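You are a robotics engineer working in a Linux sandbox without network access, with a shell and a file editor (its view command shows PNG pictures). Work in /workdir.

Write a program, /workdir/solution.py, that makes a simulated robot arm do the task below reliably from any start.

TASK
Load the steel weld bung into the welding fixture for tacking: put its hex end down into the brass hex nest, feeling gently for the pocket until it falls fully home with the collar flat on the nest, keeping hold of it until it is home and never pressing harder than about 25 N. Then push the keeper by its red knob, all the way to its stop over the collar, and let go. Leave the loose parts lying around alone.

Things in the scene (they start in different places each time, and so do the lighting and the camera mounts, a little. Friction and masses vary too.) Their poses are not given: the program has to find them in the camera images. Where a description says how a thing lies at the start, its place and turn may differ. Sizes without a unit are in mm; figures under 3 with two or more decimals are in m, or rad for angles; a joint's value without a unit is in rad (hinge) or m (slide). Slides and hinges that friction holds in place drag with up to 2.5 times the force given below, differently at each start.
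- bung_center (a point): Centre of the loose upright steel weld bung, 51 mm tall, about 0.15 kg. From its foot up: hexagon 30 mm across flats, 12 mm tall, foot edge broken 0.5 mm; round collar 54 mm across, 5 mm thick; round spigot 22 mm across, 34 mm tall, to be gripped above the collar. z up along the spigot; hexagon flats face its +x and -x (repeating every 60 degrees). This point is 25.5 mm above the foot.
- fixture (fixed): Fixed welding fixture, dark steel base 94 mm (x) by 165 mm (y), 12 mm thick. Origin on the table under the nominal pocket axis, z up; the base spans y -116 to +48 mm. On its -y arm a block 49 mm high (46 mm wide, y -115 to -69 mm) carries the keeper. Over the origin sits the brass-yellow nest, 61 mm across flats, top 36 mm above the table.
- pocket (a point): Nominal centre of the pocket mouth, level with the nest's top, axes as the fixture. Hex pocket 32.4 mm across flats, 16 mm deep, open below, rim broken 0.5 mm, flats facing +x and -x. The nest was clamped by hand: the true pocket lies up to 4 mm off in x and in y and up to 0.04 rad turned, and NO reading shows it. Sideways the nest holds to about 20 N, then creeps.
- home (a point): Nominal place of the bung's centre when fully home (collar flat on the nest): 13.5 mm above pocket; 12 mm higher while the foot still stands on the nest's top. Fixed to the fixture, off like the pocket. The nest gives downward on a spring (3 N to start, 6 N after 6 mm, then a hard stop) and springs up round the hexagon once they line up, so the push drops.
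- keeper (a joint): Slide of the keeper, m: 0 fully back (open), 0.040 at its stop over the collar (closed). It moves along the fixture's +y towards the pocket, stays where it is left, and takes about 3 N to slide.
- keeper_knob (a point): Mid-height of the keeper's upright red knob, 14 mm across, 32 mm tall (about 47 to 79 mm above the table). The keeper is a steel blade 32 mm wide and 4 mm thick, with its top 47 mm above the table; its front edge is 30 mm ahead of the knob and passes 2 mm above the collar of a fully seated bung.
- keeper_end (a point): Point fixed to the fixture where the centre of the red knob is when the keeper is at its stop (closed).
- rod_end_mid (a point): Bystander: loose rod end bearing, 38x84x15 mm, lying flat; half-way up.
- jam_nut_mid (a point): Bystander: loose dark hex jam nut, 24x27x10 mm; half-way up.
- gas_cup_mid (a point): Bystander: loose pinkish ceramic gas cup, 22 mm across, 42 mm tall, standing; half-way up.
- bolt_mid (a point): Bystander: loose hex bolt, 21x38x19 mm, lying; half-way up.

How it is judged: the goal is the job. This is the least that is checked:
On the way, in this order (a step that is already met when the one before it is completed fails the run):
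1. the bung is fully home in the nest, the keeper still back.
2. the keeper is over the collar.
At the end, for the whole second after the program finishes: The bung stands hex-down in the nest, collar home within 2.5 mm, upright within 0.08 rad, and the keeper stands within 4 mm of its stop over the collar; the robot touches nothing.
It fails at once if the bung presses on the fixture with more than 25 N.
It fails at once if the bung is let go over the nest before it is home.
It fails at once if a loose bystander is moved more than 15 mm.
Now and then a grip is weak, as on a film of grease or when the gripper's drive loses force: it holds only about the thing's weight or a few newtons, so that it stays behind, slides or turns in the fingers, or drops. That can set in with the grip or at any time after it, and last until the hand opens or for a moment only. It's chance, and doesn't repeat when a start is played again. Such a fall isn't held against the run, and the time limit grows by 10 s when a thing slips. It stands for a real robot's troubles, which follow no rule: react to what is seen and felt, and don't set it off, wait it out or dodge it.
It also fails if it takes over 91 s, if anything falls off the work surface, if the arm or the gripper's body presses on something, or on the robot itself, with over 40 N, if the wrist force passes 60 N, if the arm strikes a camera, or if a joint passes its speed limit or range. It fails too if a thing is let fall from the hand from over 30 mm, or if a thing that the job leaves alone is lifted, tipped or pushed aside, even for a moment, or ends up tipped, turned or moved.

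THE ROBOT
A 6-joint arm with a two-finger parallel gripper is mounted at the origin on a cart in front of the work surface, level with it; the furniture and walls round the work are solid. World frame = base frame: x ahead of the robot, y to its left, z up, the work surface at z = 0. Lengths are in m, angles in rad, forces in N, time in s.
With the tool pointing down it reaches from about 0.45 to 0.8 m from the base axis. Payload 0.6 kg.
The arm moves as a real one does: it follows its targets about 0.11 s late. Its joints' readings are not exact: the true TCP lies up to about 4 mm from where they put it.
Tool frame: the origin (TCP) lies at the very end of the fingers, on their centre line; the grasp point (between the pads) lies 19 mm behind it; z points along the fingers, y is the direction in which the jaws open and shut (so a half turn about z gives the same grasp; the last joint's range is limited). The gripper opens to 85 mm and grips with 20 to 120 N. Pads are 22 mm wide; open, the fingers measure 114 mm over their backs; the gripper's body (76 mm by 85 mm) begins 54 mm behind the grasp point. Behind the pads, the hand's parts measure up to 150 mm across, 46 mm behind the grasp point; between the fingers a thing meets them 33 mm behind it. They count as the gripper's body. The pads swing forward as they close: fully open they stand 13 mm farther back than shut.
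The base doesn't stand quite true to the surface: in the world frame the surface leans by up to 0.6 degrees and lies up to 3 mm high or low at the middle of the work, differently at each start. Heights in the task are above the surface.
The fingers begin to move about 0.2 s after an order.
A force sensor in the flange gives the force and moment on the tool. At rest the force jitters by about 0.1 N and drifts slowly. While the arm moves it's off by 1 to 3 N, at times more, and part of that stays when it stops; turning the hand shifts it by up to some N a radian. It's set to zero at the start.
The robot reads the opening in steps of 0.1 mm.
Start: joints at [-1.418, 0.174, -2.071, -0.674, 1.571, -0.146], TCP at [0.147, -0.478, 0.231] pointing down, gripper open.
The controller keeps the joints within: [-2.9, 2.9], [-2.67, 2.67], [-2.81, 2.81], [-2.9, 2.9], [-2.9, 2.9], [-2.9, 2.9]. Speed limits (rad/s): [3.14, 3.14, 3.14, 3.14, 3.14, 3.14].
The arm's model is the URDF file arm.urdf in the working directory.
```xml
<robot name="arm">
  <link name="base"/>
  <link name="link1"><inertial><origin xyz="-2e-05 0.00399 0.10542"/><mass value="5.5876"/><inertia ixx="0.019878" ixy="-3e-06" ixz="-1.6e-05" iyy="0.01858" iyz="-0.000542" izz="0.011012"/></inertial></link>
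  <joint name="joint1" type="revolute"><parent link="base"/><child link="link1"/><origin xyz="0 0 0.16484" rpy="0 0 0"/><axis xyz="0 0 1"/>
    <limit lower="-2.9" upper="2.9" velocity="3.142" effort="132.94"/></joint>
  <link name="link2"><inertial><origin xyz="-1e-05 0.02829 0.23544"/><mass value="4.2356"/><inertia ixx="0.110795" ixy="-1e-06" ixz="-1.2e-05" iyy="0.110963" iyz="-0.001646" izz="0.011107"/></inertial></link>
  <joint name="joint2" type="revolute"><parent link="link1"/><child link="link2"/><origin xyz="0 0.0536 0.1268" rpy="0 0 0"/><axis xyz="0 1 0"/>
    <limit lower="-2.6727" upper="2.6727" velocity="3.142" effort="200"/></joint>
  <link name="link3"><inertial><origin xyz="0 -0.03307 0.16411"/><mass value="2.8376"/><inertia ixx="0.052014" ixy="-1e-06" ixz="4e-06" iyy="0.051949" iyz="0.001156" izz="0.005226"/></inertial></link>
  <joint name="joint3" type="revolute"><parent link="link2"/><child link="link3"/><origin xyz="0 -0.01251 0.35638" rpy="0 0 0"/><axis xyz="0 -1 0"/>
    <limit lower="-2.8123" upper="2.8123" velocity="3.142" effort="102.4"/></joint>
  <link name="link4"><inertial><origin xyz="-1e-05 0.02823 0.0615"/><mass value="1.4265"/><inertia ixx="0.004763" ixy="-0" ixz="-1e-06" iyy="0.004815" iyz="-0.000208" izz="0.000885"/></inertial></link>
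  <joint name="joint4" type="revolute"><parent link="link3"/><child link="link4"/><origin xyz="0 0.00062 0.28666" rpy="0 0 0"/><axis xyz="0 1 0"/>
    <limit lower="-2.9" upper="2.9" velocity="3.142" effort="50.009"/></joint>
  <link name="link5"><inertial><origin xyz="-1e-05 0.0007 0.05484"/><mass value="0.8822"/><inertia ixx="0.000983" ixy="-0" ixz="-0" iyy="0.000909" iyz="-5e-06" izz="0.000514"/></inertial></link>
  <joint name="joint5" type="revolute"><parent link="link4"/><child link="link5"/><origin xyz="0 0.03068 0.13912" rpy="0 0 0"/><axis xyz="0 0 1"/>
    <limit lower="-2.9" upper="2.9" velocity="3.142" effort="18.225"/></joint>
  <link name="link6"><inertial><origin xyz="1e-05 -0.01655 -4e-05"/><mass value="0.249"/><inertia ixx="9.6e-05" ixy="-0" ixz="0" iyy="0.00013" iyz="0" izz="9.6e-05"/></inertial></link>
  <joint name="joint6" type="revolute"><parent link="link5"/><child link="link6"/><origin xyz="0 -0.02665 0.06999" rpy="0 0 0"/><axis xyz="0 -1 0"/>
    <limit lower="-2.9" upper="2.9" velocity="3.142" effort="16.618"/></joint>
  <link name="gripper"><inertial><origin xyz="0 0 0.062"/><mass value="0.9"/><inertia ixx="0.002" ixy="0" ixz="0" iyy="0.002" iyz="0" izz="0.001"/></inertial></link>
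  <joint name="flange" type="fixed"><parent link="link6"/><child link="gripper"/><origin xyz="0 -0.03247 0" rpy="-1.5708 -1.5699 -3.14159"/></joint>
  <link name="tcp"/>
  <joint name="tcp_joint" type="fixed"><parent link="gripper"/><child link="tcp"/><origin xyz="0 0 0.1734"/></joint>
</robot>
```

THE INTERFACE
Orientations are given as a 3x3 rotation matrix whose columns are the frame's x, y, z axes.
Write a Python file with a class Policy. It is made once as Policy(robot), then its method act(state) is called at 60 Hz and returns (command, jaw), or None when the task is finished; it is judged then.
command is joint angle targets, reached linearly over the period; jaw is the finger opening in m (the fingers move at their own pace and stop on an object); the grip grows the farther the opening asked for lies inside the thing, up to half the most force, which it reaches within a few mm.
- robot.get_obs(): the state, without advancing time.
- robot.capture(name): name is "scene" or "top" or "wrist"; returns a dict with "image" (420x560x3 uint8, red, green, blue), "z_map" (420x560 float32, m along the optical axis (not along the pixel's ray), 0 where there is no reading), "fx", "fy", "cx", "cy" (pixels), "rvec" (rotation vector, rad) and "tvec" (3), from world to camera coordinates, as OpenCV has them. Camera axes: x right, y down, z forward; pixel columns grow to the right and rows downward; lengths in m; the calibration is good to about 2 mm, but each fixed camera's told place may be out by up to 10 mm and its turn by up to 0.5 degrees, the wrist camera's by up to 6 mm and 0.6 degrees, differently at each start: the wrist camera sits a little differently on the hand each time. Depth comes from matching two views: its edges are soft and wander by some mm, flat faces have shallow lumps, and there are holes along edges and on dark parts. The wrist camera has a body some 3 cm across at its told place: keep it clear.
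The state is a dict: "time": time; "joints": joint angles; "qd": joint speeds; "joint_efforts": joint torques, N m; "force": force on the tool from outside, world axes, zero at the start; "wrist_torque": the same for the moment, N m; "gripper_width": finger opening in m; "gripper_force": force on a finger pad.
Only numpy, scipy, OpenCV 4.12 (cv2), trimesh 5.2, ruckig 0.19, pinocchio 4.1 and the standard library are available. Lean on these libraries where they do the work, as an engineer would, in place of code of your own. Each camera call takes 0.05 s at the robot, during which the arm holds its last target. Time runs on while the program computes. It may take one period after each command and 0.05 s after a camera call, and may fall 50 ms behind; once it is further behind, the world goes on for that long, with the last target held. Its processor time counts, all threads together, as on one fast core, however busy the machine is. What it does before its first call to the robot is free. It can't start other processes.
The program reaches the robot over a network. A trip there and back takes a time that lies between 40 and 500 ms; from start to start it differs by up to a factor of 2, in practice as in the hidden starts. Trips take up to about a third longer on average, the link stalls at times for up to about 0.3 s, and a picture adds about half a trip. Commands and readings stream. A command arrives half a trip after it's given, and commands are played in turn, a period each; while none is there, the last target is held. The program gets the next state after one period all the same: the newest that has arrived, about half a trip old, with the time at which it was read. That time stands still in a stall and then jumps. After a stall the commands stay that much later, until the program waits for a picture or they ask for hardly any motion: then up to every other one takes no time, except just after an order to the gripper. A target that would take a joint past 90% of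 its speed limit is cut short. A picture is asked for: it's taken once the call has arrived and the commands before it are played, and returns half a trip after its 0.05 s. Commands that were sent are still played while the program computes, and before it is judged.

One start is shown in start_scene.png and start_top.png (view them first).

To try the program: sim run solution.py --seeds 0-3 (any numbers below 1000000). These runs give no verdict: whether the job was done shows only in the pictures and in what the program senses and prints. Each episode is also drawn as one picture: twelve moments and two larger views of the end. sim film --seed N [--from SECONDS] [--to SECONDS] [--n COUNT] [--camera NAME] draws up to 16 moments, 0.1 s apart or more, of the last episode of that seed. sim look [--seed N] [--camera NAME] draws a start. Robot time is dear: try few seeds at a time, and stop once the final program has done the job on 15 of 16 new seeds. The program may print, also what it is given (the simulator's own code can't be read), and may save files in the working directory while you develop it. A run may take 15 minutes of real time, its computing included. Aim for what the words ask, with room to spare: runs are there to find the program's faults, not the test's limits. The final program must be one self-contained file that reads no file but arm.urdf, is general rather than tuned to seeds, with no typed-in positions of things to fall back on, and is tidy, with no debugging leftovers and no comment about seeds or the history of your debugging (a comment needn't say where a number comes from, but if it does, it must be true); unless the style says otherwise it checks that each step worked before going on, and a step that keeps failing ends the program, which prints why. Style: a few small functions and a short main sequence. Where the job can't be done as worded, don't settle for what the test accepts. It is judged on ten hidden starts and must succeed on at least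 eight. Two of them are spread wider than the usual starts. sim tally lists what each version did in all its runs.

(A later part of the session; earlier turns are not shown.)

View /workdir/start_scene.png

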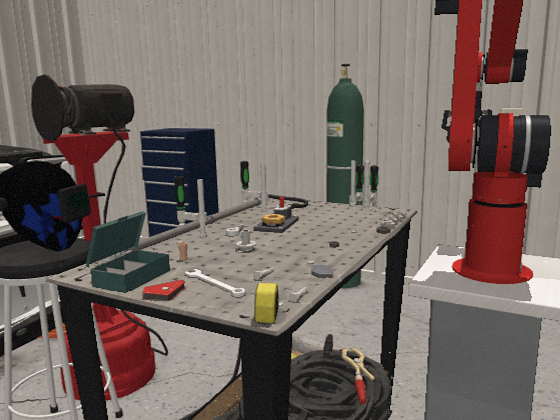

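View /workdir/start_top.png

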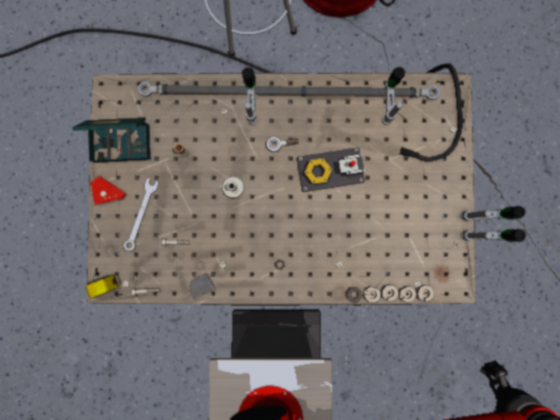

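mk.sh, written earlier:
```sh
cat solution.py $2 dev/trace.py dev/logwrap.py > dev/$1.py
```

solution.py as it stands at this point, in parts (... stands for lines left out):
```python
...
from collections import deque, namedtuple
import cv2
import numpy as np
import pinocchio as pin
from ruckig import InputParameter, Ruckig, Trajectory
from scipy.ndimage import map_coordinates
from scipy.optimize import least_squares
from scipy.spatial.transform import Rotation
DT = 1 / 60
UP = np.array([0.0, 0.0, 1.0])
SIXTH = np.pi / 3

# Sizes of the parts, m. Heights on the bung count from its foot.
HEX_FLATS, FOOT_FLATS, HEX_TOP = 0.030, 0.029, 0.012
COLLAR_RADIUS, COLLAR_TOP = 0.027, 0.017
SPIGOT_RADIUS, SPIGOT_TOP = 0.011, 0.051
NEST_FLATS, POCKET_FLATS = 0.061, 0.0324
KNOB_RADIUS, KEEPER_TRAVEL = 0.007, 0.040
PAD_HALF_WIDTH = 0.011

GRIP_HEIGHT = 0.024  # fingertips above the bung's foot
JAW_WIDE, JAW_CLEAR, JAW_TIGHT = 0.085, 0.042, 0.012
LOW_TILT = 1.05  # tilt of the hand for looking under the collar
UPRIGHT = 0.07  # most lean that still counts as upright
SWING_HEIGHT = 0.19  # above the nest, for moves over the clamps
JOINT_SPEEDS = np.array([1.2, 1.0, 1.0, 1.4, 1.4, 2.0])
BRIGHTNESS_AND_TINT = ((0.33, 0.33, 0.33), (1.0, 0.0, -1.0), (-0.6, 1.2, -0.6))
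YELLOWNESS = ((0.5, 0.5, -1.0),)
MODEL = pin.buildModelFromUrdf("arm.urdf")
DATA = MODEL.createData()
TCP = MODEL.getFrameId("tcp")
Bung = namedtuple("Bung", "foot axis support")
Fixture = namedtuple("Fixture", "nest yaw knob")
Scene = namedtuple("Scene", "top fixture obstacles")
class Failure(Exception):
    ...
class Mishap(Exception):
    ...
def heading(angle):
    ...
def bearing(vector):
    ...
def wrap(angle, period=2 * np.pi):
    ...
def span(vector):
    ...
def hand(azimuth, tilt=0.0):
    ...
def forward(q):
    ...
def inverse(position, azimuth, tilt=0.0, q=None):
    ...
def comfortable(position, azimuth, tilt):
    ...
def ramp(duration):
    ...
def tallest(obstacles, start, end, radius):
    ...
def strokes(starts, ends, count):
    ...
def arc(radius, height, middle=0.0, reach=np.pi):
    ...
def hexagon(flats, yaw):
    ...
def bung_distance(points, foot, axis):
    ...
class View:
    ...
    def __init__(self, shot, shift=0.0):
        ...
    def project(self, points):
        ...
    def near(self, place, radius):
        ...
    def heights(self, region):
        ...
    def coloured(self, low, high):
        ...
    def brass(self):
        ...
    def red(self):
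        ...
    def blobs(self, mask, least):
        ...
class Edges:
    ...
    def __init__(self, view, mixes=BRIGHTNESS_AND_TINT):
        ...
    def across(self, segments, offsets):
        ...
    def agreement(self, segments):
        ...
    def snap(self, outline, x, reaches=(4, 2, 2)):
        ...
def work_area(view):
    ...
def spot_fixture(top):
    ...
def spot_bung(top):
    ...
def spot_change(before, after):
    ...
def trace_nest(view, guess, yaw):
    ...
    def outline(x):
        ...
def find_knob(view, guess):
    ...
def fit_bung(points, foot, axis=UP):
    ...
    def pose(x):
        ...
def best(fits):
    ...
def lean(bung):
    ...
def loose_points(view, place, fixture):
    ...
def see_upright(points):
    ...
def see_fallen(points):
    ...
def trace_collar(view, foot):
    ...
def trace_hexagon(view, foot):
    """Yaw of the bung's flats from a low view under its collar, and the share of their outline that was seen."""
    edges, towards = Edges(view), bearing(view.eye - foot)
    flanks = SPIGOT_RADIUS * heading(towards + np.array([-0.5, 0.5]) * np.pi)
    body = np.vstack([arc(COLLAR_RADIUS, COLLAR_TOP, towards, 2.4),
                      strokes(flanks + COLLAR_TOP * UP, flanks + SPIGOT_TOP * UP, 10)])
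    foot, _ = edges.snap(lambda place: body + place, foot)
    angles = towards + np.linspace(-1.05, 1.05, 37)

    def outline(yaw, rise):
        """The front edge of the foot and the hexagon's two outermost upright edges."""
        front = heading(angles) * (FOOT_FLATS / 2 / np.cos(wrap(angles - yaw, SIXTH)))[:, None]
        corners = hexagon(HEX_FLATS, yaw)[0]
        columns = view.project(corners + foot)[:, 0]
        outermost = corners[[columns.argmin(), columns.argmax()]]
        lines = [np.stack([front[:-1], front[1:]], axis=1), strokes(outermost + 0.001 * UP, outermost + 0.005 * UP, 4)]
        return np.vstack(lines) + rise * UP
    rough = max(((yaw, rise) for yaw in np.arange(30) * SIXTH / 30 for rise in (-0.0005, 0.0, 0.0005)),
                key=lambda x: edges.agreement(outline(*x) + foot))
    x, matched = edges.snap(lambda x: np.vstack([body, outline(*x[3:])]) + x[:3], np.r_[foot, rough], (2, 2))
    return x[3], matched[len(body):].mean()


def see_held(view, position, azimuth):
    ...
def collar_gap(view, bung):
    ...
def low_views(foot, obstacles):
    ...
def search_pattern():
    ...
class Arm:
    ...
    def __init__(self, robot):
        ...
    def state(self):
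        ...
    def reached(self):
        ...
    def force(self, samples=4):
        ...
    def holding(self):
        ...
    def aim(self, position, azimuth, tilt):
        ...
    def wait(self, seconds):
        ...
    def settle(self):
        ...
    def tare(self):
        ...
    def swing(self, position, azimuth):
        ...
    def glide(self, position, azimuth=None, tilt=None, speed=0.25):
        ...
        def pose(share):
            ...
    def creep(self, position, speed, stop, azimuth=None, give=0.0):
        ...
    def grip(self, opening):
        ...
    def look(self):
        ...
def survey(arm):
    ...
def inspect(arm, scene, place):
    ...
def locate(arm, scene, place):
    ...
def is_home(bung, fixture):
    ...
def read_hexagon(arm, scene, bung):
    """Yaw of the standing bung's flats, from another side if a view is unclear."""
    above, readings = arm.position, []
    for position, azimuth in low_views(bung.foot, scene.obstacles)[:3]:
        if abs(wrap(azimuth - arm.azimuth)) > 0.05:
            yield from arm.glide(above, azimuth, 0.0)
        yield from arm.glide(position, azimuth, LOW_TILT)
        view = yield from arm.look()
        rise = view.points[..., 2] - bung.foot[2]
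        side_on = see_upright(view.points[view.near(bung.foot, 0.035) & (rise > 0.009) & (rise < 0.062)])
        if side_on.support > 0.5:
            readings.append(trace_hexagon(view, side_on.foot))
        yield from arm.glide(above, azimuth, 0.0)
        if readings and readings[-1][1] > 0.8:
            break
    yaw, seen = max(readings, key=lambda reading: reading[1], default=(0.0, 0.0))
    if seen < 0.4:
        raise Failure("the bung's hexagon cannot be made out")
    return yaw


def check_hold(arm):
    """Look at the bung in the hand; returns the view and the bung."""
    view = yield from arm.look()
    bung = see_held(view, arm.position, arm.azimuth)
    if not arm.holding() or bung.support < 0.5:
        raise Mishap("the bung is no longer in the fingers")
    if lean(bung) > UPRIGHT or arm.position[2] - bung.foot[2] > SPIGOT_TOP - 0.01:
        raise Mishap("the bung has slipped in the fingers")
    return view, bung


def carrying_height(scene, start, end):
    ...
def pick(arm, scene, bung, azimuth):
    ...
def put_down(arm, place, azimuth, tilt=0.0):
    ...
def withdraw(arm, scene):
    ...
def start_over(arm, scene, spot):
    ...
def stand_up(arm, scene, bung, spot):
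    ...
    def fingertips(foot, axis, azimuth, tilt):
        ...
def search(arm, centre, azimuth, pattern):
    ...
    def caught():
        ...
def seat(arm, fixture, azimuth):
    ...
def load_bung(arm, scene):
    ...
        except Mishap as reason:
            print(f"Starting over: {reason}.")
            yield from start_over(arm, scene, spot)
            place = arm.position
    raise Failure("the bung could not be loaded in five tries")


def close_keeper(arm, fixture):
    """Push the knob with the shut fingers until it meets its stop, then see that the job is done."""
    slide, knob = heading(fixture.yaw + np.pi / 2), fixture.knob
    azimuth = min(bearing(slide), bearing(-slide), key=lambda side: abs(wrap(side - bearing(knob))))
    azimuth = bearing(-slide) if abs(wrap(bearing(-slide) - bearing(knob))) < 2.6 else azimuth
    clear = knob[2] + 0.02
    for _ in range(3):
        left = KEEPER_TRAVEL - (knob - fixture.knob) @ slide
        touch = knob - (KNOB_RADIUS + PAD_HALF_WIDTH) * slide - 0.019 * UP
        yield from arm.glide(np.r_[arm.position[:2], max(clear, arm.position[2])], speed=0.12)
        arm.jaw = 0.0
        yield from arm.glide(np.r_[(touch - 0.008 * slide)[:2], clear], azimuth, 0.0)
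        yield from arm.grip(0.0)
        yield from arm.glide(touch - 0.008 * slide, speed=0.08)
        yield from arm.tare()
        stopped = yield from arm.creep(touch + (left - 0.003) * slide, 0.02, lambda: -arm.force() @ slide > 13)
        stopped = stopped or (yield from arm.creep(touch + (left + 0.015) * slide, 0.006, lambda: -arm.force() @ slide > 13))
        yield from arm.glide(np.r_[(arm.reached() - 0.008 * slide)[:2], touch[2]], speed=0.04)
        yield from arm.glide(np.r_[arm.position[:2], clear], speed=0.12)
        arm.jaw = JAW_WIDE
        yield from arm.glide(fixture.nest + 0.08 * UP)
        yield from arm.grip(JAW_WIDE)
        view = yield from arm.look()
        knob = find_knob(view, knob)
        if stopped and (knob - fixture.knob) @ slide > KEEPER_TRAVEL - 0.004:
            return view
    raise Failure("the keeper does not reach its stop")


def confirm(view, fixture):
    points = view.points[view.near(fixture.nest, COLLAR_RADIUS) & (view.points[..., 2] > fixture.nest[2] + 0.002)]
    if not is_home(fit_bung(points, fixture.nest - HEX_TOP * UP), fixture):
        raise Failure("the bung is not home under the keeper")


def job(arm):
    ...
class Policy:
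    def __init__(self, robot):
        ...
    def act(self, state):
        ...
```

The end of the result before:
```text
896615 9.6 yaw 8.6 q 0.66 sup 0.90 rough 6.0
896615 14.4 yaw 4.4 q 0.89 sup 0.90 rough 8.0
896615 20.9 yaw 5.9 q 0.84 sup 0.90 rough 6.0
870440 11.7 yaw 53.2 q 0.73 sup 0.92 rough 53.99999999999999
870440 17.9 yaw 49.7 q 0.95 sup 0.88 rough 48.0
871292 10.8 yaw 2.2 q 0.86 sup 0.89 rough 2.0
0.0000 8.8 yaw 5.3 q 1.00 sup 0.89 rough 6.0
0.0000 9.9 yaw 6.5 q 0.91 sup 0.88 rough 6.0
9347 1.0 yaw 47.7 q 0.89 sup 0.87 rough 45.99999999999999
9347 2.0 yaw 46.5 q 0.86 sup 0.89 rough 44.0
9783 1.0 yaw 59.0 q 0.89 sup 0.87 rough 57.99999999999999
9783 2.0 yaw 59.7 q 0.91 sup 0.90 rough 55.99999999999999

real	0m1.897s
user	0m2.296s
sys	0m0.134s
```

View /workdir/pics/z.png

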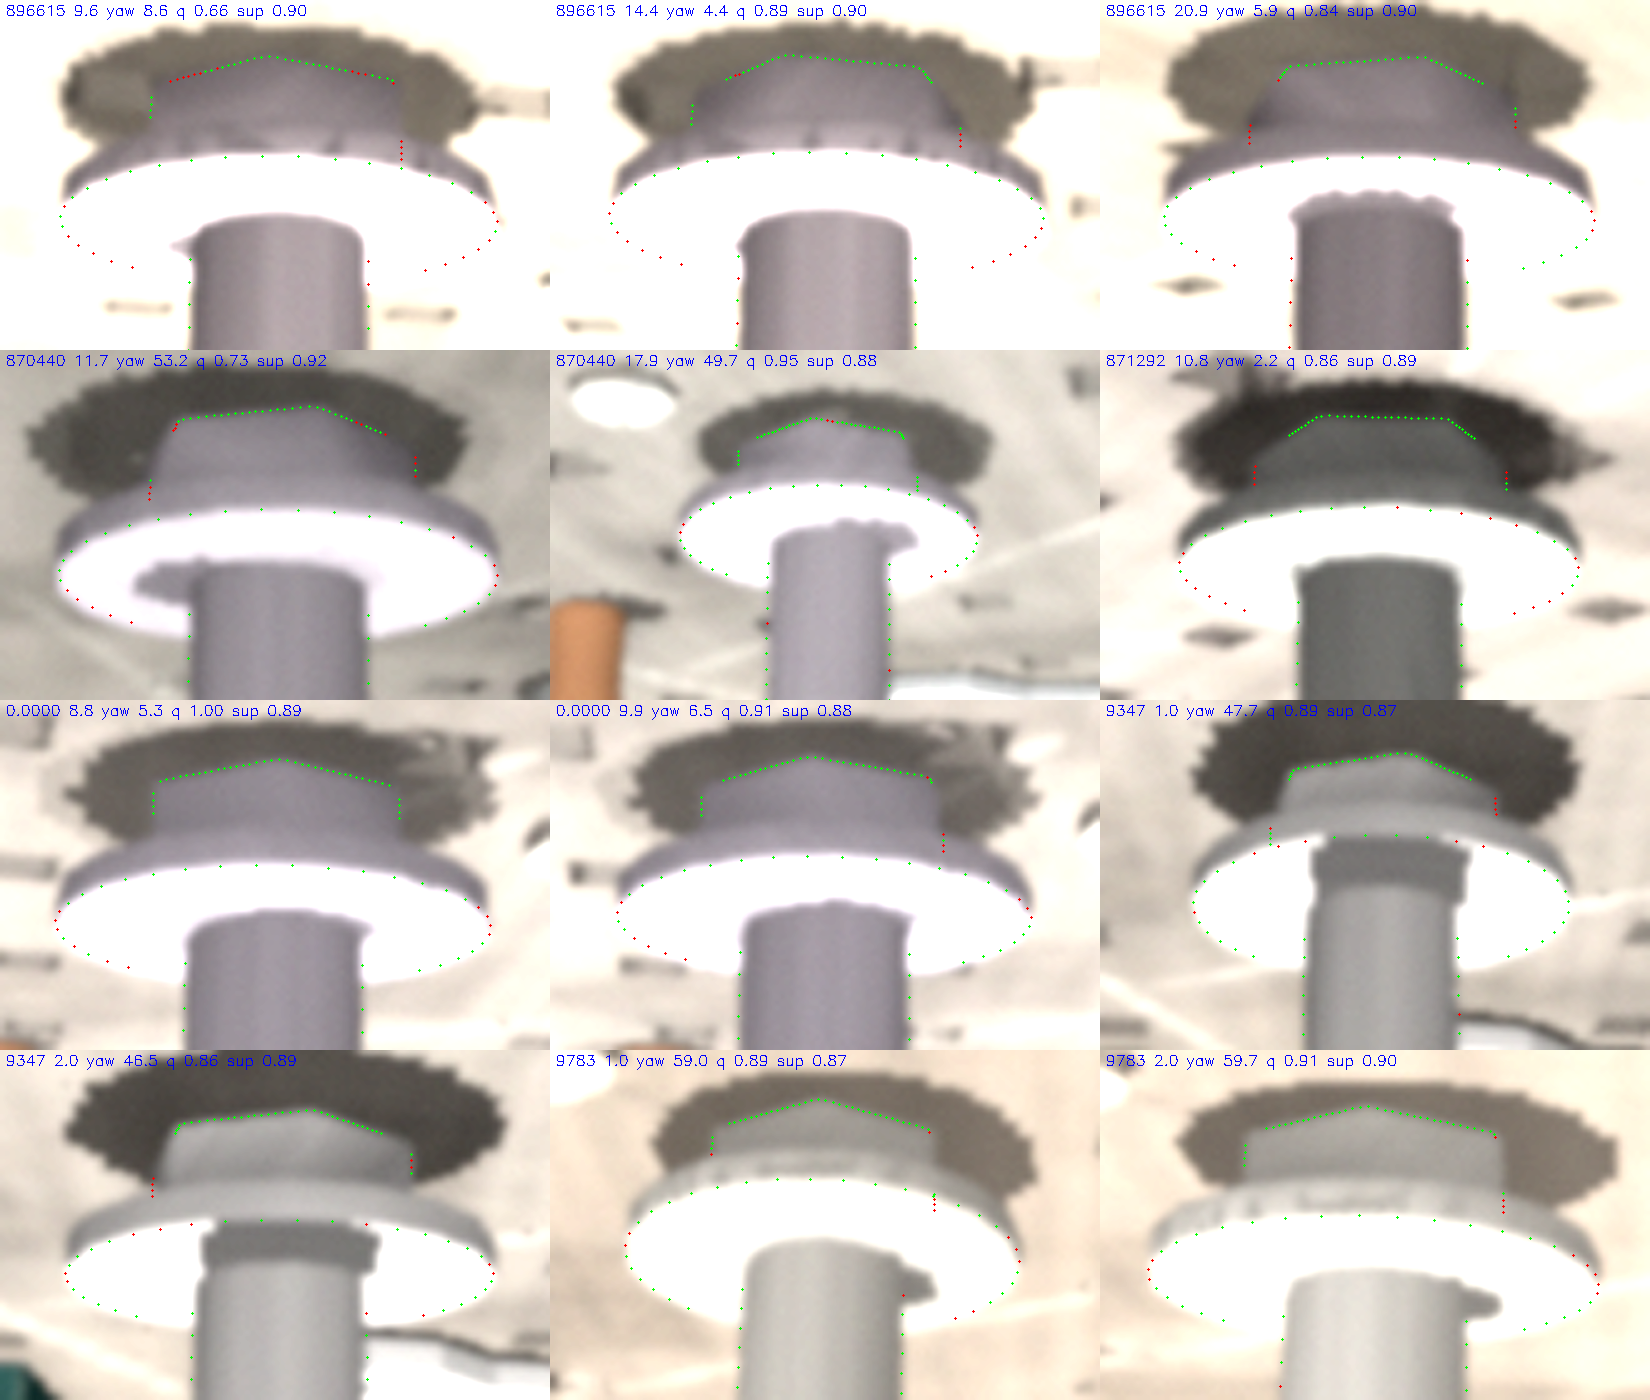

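```bash
cd /workdir; python - <<'E'
s=open('solution.py').read()
a=s.index('        """The front edge of the foot and'); b=s.index('    rough = max(((yaw')
s=s[:a]+'''        front = heading(angles) * (FOOT_FLATS / 2 / np.cos(wrap(angles - yaw, SIXTH)))[:, None] + rise * UP
        return np.stack([front[:-1], front[1:]], axis=1)
'''+s[b:]
s=s.replace("np.linspace(-1.05, 1.05, 37)","np.linspace(-1.15, 1.15, 41)").replace("a low view under its collar, and the share of their outline that was seen","a low view of its foot's front edge, and the share of that edge that was seen")
s=s.replace("KNOB_RADIUS, KEEPER_TRAVEL = 0.007, 0.040","KNOB_RADIUS, KNOB_TO_BLADE_EDGE = 0.007, 0.030")
a=s.index('def close_keeper'); b=s.index('def confirm')
s=s[:a]+'''def push_knob(arm, fixture, knob):
    """Push the knob towards the nest with the shut fingers; True if a firm stop was felt."""
    slide = heading(fixture.yaw + np.pi / 2)
    azimuth = bearing(-slide if abs(wrap(bearing(-slide) - bearing(knob))) < 2.5 else slide)
    touch = knob - (KNOB_RADIUS + PAD_HALF_WIDTH) * slide - 0.019 * UP
    start, clear = touch - 0.008 * slide, knob[2] + 0.02
    to_collar = (fixture.nest - knob) @ slide - KNOB_TO_BLADE_EDGE - COLLAR_RADIUS

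    def firm():
        return -arm.force() @ slide > 14
    yield from arm.glide(np.r_[arm.position[:2], max(clear, arm.position[2])], speed=0.12)
    arm.jaw = 0.0
    yield from arm.glide(np.r_[start[:2], clear], azimuth)
    yield from arm.grip(0.0)
    yield from arm.glide(start, speed=0.08)
    yield from arm.tare()
    stopped = yield from arm.creep(touch + (to_collar - 0.002) * slide, 0.02, firm)
    stopped = stopped or (yield from arm.creep(touch + (to_collar + 0.03) * slide, 0.008, firm))
    yield from arm.glide(np.r_[(arm.reached() - 0.008 * slide)[:2], touch[2]], speed=0.04)
    yield from arm.glide(np.r_[arm.position[:2], clear], speed=0.12)
    return stopped


def close_keeper(arm, fixture):
    """Push the keeper to its stop and see that its blade is over the collar; returns that last view."""
    knob = fixture.knob
    for _ in range(3):
        stopped = yield from push_knob(arm, fixture, knob)
        arm.jaw = JAW_WIDE
        yield from arm.glide(fixture.nest + 0.08 * UP)
        yield from arm.grip(JAW_WIDE)
        view = yield from arm.look()
        knob = find_knob(view, knob)
        if stopped and span(knob - fixture.nest) < KNOB_TO_BLADE_EDGE + COLLAR_RADIUS - 0.001:
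            return view
    raise Failure("the keeper does not reach its stop")


'''+s[b:]
a=s.index('    yaw, seen = max(readings'); b=s.index('def check_hold')
s=s[:a]+'''    if not readings:
        raise Failure("the bung cannot be made out from the side")
    return max(readings, key=lambda reading: reading[1])[0]


'''+s[b:]
s=s.replace("scene.obstacles)[:3]:","scene.obstacles)[:2]:").replace("readings[-1][1] > 0.8","readings[-1][1] > 0.75")
open('solution.py','w').write(s)
E
python dev/hex.py 896615 870440 871292 0.0000 ex1_1799213759347 ex1_1799213759783; sh dev/mk.sh try; sim run dev/try.py --seeds 8-13
```

```text
896615 9.6 yaw 5.6 q 0.68 sup 0.90 rough 8.0
896615 14.4 yaw 3.6 q 0.93 sup 0.90 rough 4.0
896615 20.9 yaw 7.9 q 0.93 sup 0.90 rough 8.0
870440 11.7 yaw 53.3 q 0.78 sup 0.92 rough 53.99999999999999
870440 17.9 yaw 48.6 q 0.93 sup 0.88 rough 48.0
871292 10.8 yaw 2.7 q 1.00 sup 0.89 rough 2.0
0.0000 8.8 yaw 5.0 q 0.90 sup 0.89 rough 2.0
0.0000 9.9 yaw 5.2 q 0.97 sup 0.88 rough 6.0
9347 1.0 yaw 48.5 q 1.00 sup 0.87 rough 48.0
9347 2.0 yaw 48.5 q 1.00 sup 0.89 rough 48.0
9783 1.0 yaw 58.1 q 0.95 sup 0.87 rough 57.99999999999999
9783 2.0 yaw 57.7 q 0.97 sup 0.90 rough 57.99999999999999
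seed 8: ran (38.39 s, 0.12 s of it while the program computed)
  peaks (forces smoothed over 0.04 s; joint_speed as a share of its limit): {'wrist_N': 27.99, 'joint_speed': 0.64}
  printed:
    LOG 321220
        find_knob [ 0.6732 -0.2504  0.0802]
    5.6 survey ([ 0.644  -0.1705  0.0382], 0.2636, [ 0.6716 -0.2518  0.0802]) cal [1.8 1.1 0. ]
    7.5 inspect B([531.   30.    2.3] lean 0.010 sup 0.85) 
        trace_hexagon (0.2801, 1.0000)
    17.0 check_hold (view, B([531.6  30.2  75.7] lean 0.012 sup 0.91)) hang [-0.5 -0.2 24.6] F [-1.2  1.9 -1.9] w 20.0 gf 60
    19.0 check_hold (view, B([ 643.9 -169.7   75.2] lean 0.012 sup 0.90)) hang [ 0.  -0.9 25.1] F [-1.1  1.5 -1.9] w 20.0 gf 60
    25.1 check_hold (view, B([ 645.  -171.5   24.3] lean 0.008 sup 0.92)) hang [-1.   0.1 23.7] F [-0.   0.3  3.9] w 20.0 gf 60
        collar_gap 0.0003
    25.5 seat None 
        find_knob [ 0.6611 -0.2157  0.0806]
    37.0 close_keeper view 
    The bung is home and the keeper is closed.
seed 9: ran (38.0 s, 0.22 s of it while the program computed)
  peaks (forces smoothed over 0.04 s; joint_speed as a share of its limit): {'wrist_N': 24.86, 'joint_speed': 0.64}
  printed:
    LOG 540644
        find_knob [ 0.5102 -0.1355  0.0809]
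    5.6 survey ([ 0.4849 -0.0533  0.0378], 0.2814, [ 0.5131 -0.1356  0.0809]) cal [-0.2 -2.9 -0. ]
    7.5 inspect B([622.2 119.2   0.4] lean 0.010 sup 0.80) 
        trace_hexagon (0.7793, 0.9000)
    17.1 check_hold (view, B([621.4 120.1  78.3] lean 0.015 sup 0.91)) hang [ 0.8 -0.9 24.3] F [-0.2 -0.1 -2.4] w 20.1 gf 60
    19.0 check_hold (view, B([485.4 -51.9  79.5] lean 0.014 sup 0.90)) hang [-0.5 -1.5 23. ] F [-0.3 -0.5 -2.2] w 20.1 gf 60
    24.6 check_hold (view, B([485.1 -53.8  24.5] lean 0.005 sup 0.92)) hang [-0.5 -0.5 23.5] F [0.4 1.2 3.7] w 20.1 gf 60
        collar_gap 0.0002
    24.8 seat None 
        find_knob [ 0.5024 -0.0979  0.0808]
    36.5 close_keeper view 
    The bung is home and the keeper is closed.
seed 10: ran (37.87 s, 0.22 s of it while the program computed)
  peaks (forces smoothed over 0.04 s; joint_speed as a share of its limit): {'wrist_N': 22.25, 'joint_speed': 0.64}
  printed:
    LOG 581176
        find_knob [ 0.5028 -0.2783  0.0782]
    5.5 survey ([ 0.5271 -0.1966  0.0358], -0.3161, [ 0.498  -0.2803  0.0782]) cal [3.6 3.8 0. ]
    7.2 inspect B([468.7  10.3   0.9] lean 0.015 sup 0.82) 
        trace_hexagon (0.7352, 1.0000)
    16.8 check_hold (view, B([468.6  11.1  74.3] lean 0.011 sup 0.91)) hang [ 0.1 -0.8 24.7] F [ 0.5  0.8 -1.7] w 20.3 gf 59
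    18.8 check_hold (view, B([ 526.7 -195.9   74.3] lean 0.003 sup 0.91)) hang [ 0.4 -0.6 24.6] F [ 0.1  0.9 -1.4] w 20.3 gf 59
    24.4 check_hold (view, B([ 527.9 -196.9   22.4] lean 0.010 sup 0.92)) hang [-0.5 -0.3 23.9] F [-0.2  0.1  3.7] w 20.3 gf 59
        collar_gap 0.0005
    24.7 seat None 
        find_knob [ 0.5103 -0.246   0.0782]
    36.5 close_keeper view 
    The bung is home and the keeper is closed.
seed 11: ran (50.55 s, 0.21 s of it while the program computed)
  peaks (forces smoothed over 0.04 s; joint_speed as a share of its limit): {'wrist_N': 18.13, 'joint_speed': 0.64}
  printed:
    LOG 613245
        find_knob [ 0.5154 -0.2777  0.076 ]
    5.3 survey ([ 0.557  -0.2091  0.0335], -0.4786, [ 0.5162 -0.2833  0.076 ]) cal [ 4.9 -2.8 -0. ]
    7.4 inspect B([571.8 177.7  -3.6] lean 0.010 sup 0.85) 
        trace_hexagon (0.5976, 0.9750)
    Starting over: the bung is no longer in the fingers.
    18.7 start_over None 
    19.9 inspect B([571.5 177.7  -3.4] lean 0.011 sup 0.84) 
        trace_hexagon (0.6279, 0.9750)
    28.6 check_hold (view, B([571.3 177.9  72.5] lean 0.023 sup 0.90)) hang [ 0.2 -0.1 24.9] F [ 0.2  0.  -1.6] w 20.2 gf 60
    31.1 check_hold (view, B([ 557.1 -209.1   72.9] lean 0.009 sup 0.89)) hang [-0.1  0.1 24.5] F [-0.7  0.5 -1.4] w 20.2 gf 59
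    37.0 check_hold (view, B([ 557.8 -209.9   19.6] lean 0.007 sup 0.92)) hang [-0.9  0.9 23.9] F [ 0.5 -0.2  3.8] w 20.2 gf 60
        collar_gap 0.0004
    37.4 seat None 
        find_knob [ 0.532  -0.2515  0.076 ]
    49.1 close_keeper view 
    The bung is home and the keeper is closed.
seed 12: ran (46.14 s, 0.22 s of it while the program computed)
  peaks (forces smoothed over 0.04 s; joint_speed as a share of its limit): {'wrist_N': 19.22, 'joint_speed': 0.64}
  printed:
    LOG 128092
        find_knob [ 0.5202 -0.1834  0.0848]
    5.8 survey ([ 0.5501 -0.1011  0.0421], -0.3588, [ 0.52   -0.182   0.0848]) cal [-1.4  0.5  0. ]
    7.4 inspect B([432.5  18.8   4.7] lean 0.014 sup 0.84) 
        trace_hexagon (0.2150, 0.6500)
        trace_hexagon (0.1037, 0.8750)
    24.5 check_hold (view, B([431.8  18.7  81.1] lean 0.010 sup 0.90)) hang [ 0.7  0.1 24.5] F [-0.4  0.2 -1.7] w 19.9 gf 60
    26.3 check_hold (view, B([ 549.3 -101.1   80.8] lean 0.006 sup 0.90)) hang [ 0.8  0.1 24.8] F [-0.6  0.9 -1.2] w 19.9 gf 60
    32.5 check_hold (view, B([ 551.4 -101.5   28.4] lean 0.009 sup 0.92)) hang [-0.5  0.5 23.8] F [-0.3  0.2  4. ] w 19.9 gf 60
        collar_gap 0.0004
    32.9 seat None 
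        find_knob [ 0.5308 -0.1486  0.0848]
    44.6 close_keeper view 
    The bung is home and the keeper is closed.
seed 13: ran (38.43 s, 0.23 s of it while the program computed)
  peaks (forces smoothed over 0.04 s; joint_speed as a share of its limit): {'wrist_N': 16.7, 'joint_speed': 0.64}
  printed:
    LOG 610931
        find_knob [ 0.614  -0.2155  0.0825]
    5.4 survey ([ 0.6394 -0.1341  0.0395], -0.2493, [ 0.6178 -0.2159  0.0825]) cal [-0.3 -3.8 -0. ]
    7.5 inspect B([480.7 206.8   5.1] lean 0.018 sup 0.84) 
        trace_hexagon (0.3368, 0.9500)
    16.9 check_hold (view, B([479.8 207.6  83.9] lean 0.016 sup 0.90)) hang [ 0.9 -0.8 24.6] F [ 0.4  0.2 -2.1] w 20.0 gf 60
    19.4 check_hold (view, B([ 639.6 -132.2   83.6] lean 0.013 sup 0.91)) hang [-0.2 -1.9 24.9] F [ 0.7  1.2 -1.9] w 20.0 gf 60
    25.7 check_hold (view, B([ 639.9 -134.6   26.1] lean 0.012 sup 0.93)) hang [-0.4 -0.3 23.9] F [-1.4  1.9  3.9] w 20.0 gf 60
        collar_gap 0.0006
    26.0 seat None 
        find_knob [ 0.625  -0.1839  0.0823]
    37.0 close_keeper view 
    The bung is home and the keeper is closed.
seed 8 drawn, picture: /workdir/pics/film_23_8.png
seed 9 drawn, picture: /workdir/pics/film_23_9.png
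seed 10 drawn, picture: /workdir/pics/film_23_10.png
seed 11 drawn, picture: /workdir/pics/film_23_11.png
seed 12 drawn, picture: /workdir/pics/film_23_12.png
seed 13 drawn, picture: /workdir/pics/film_23_13.png
6 run
```

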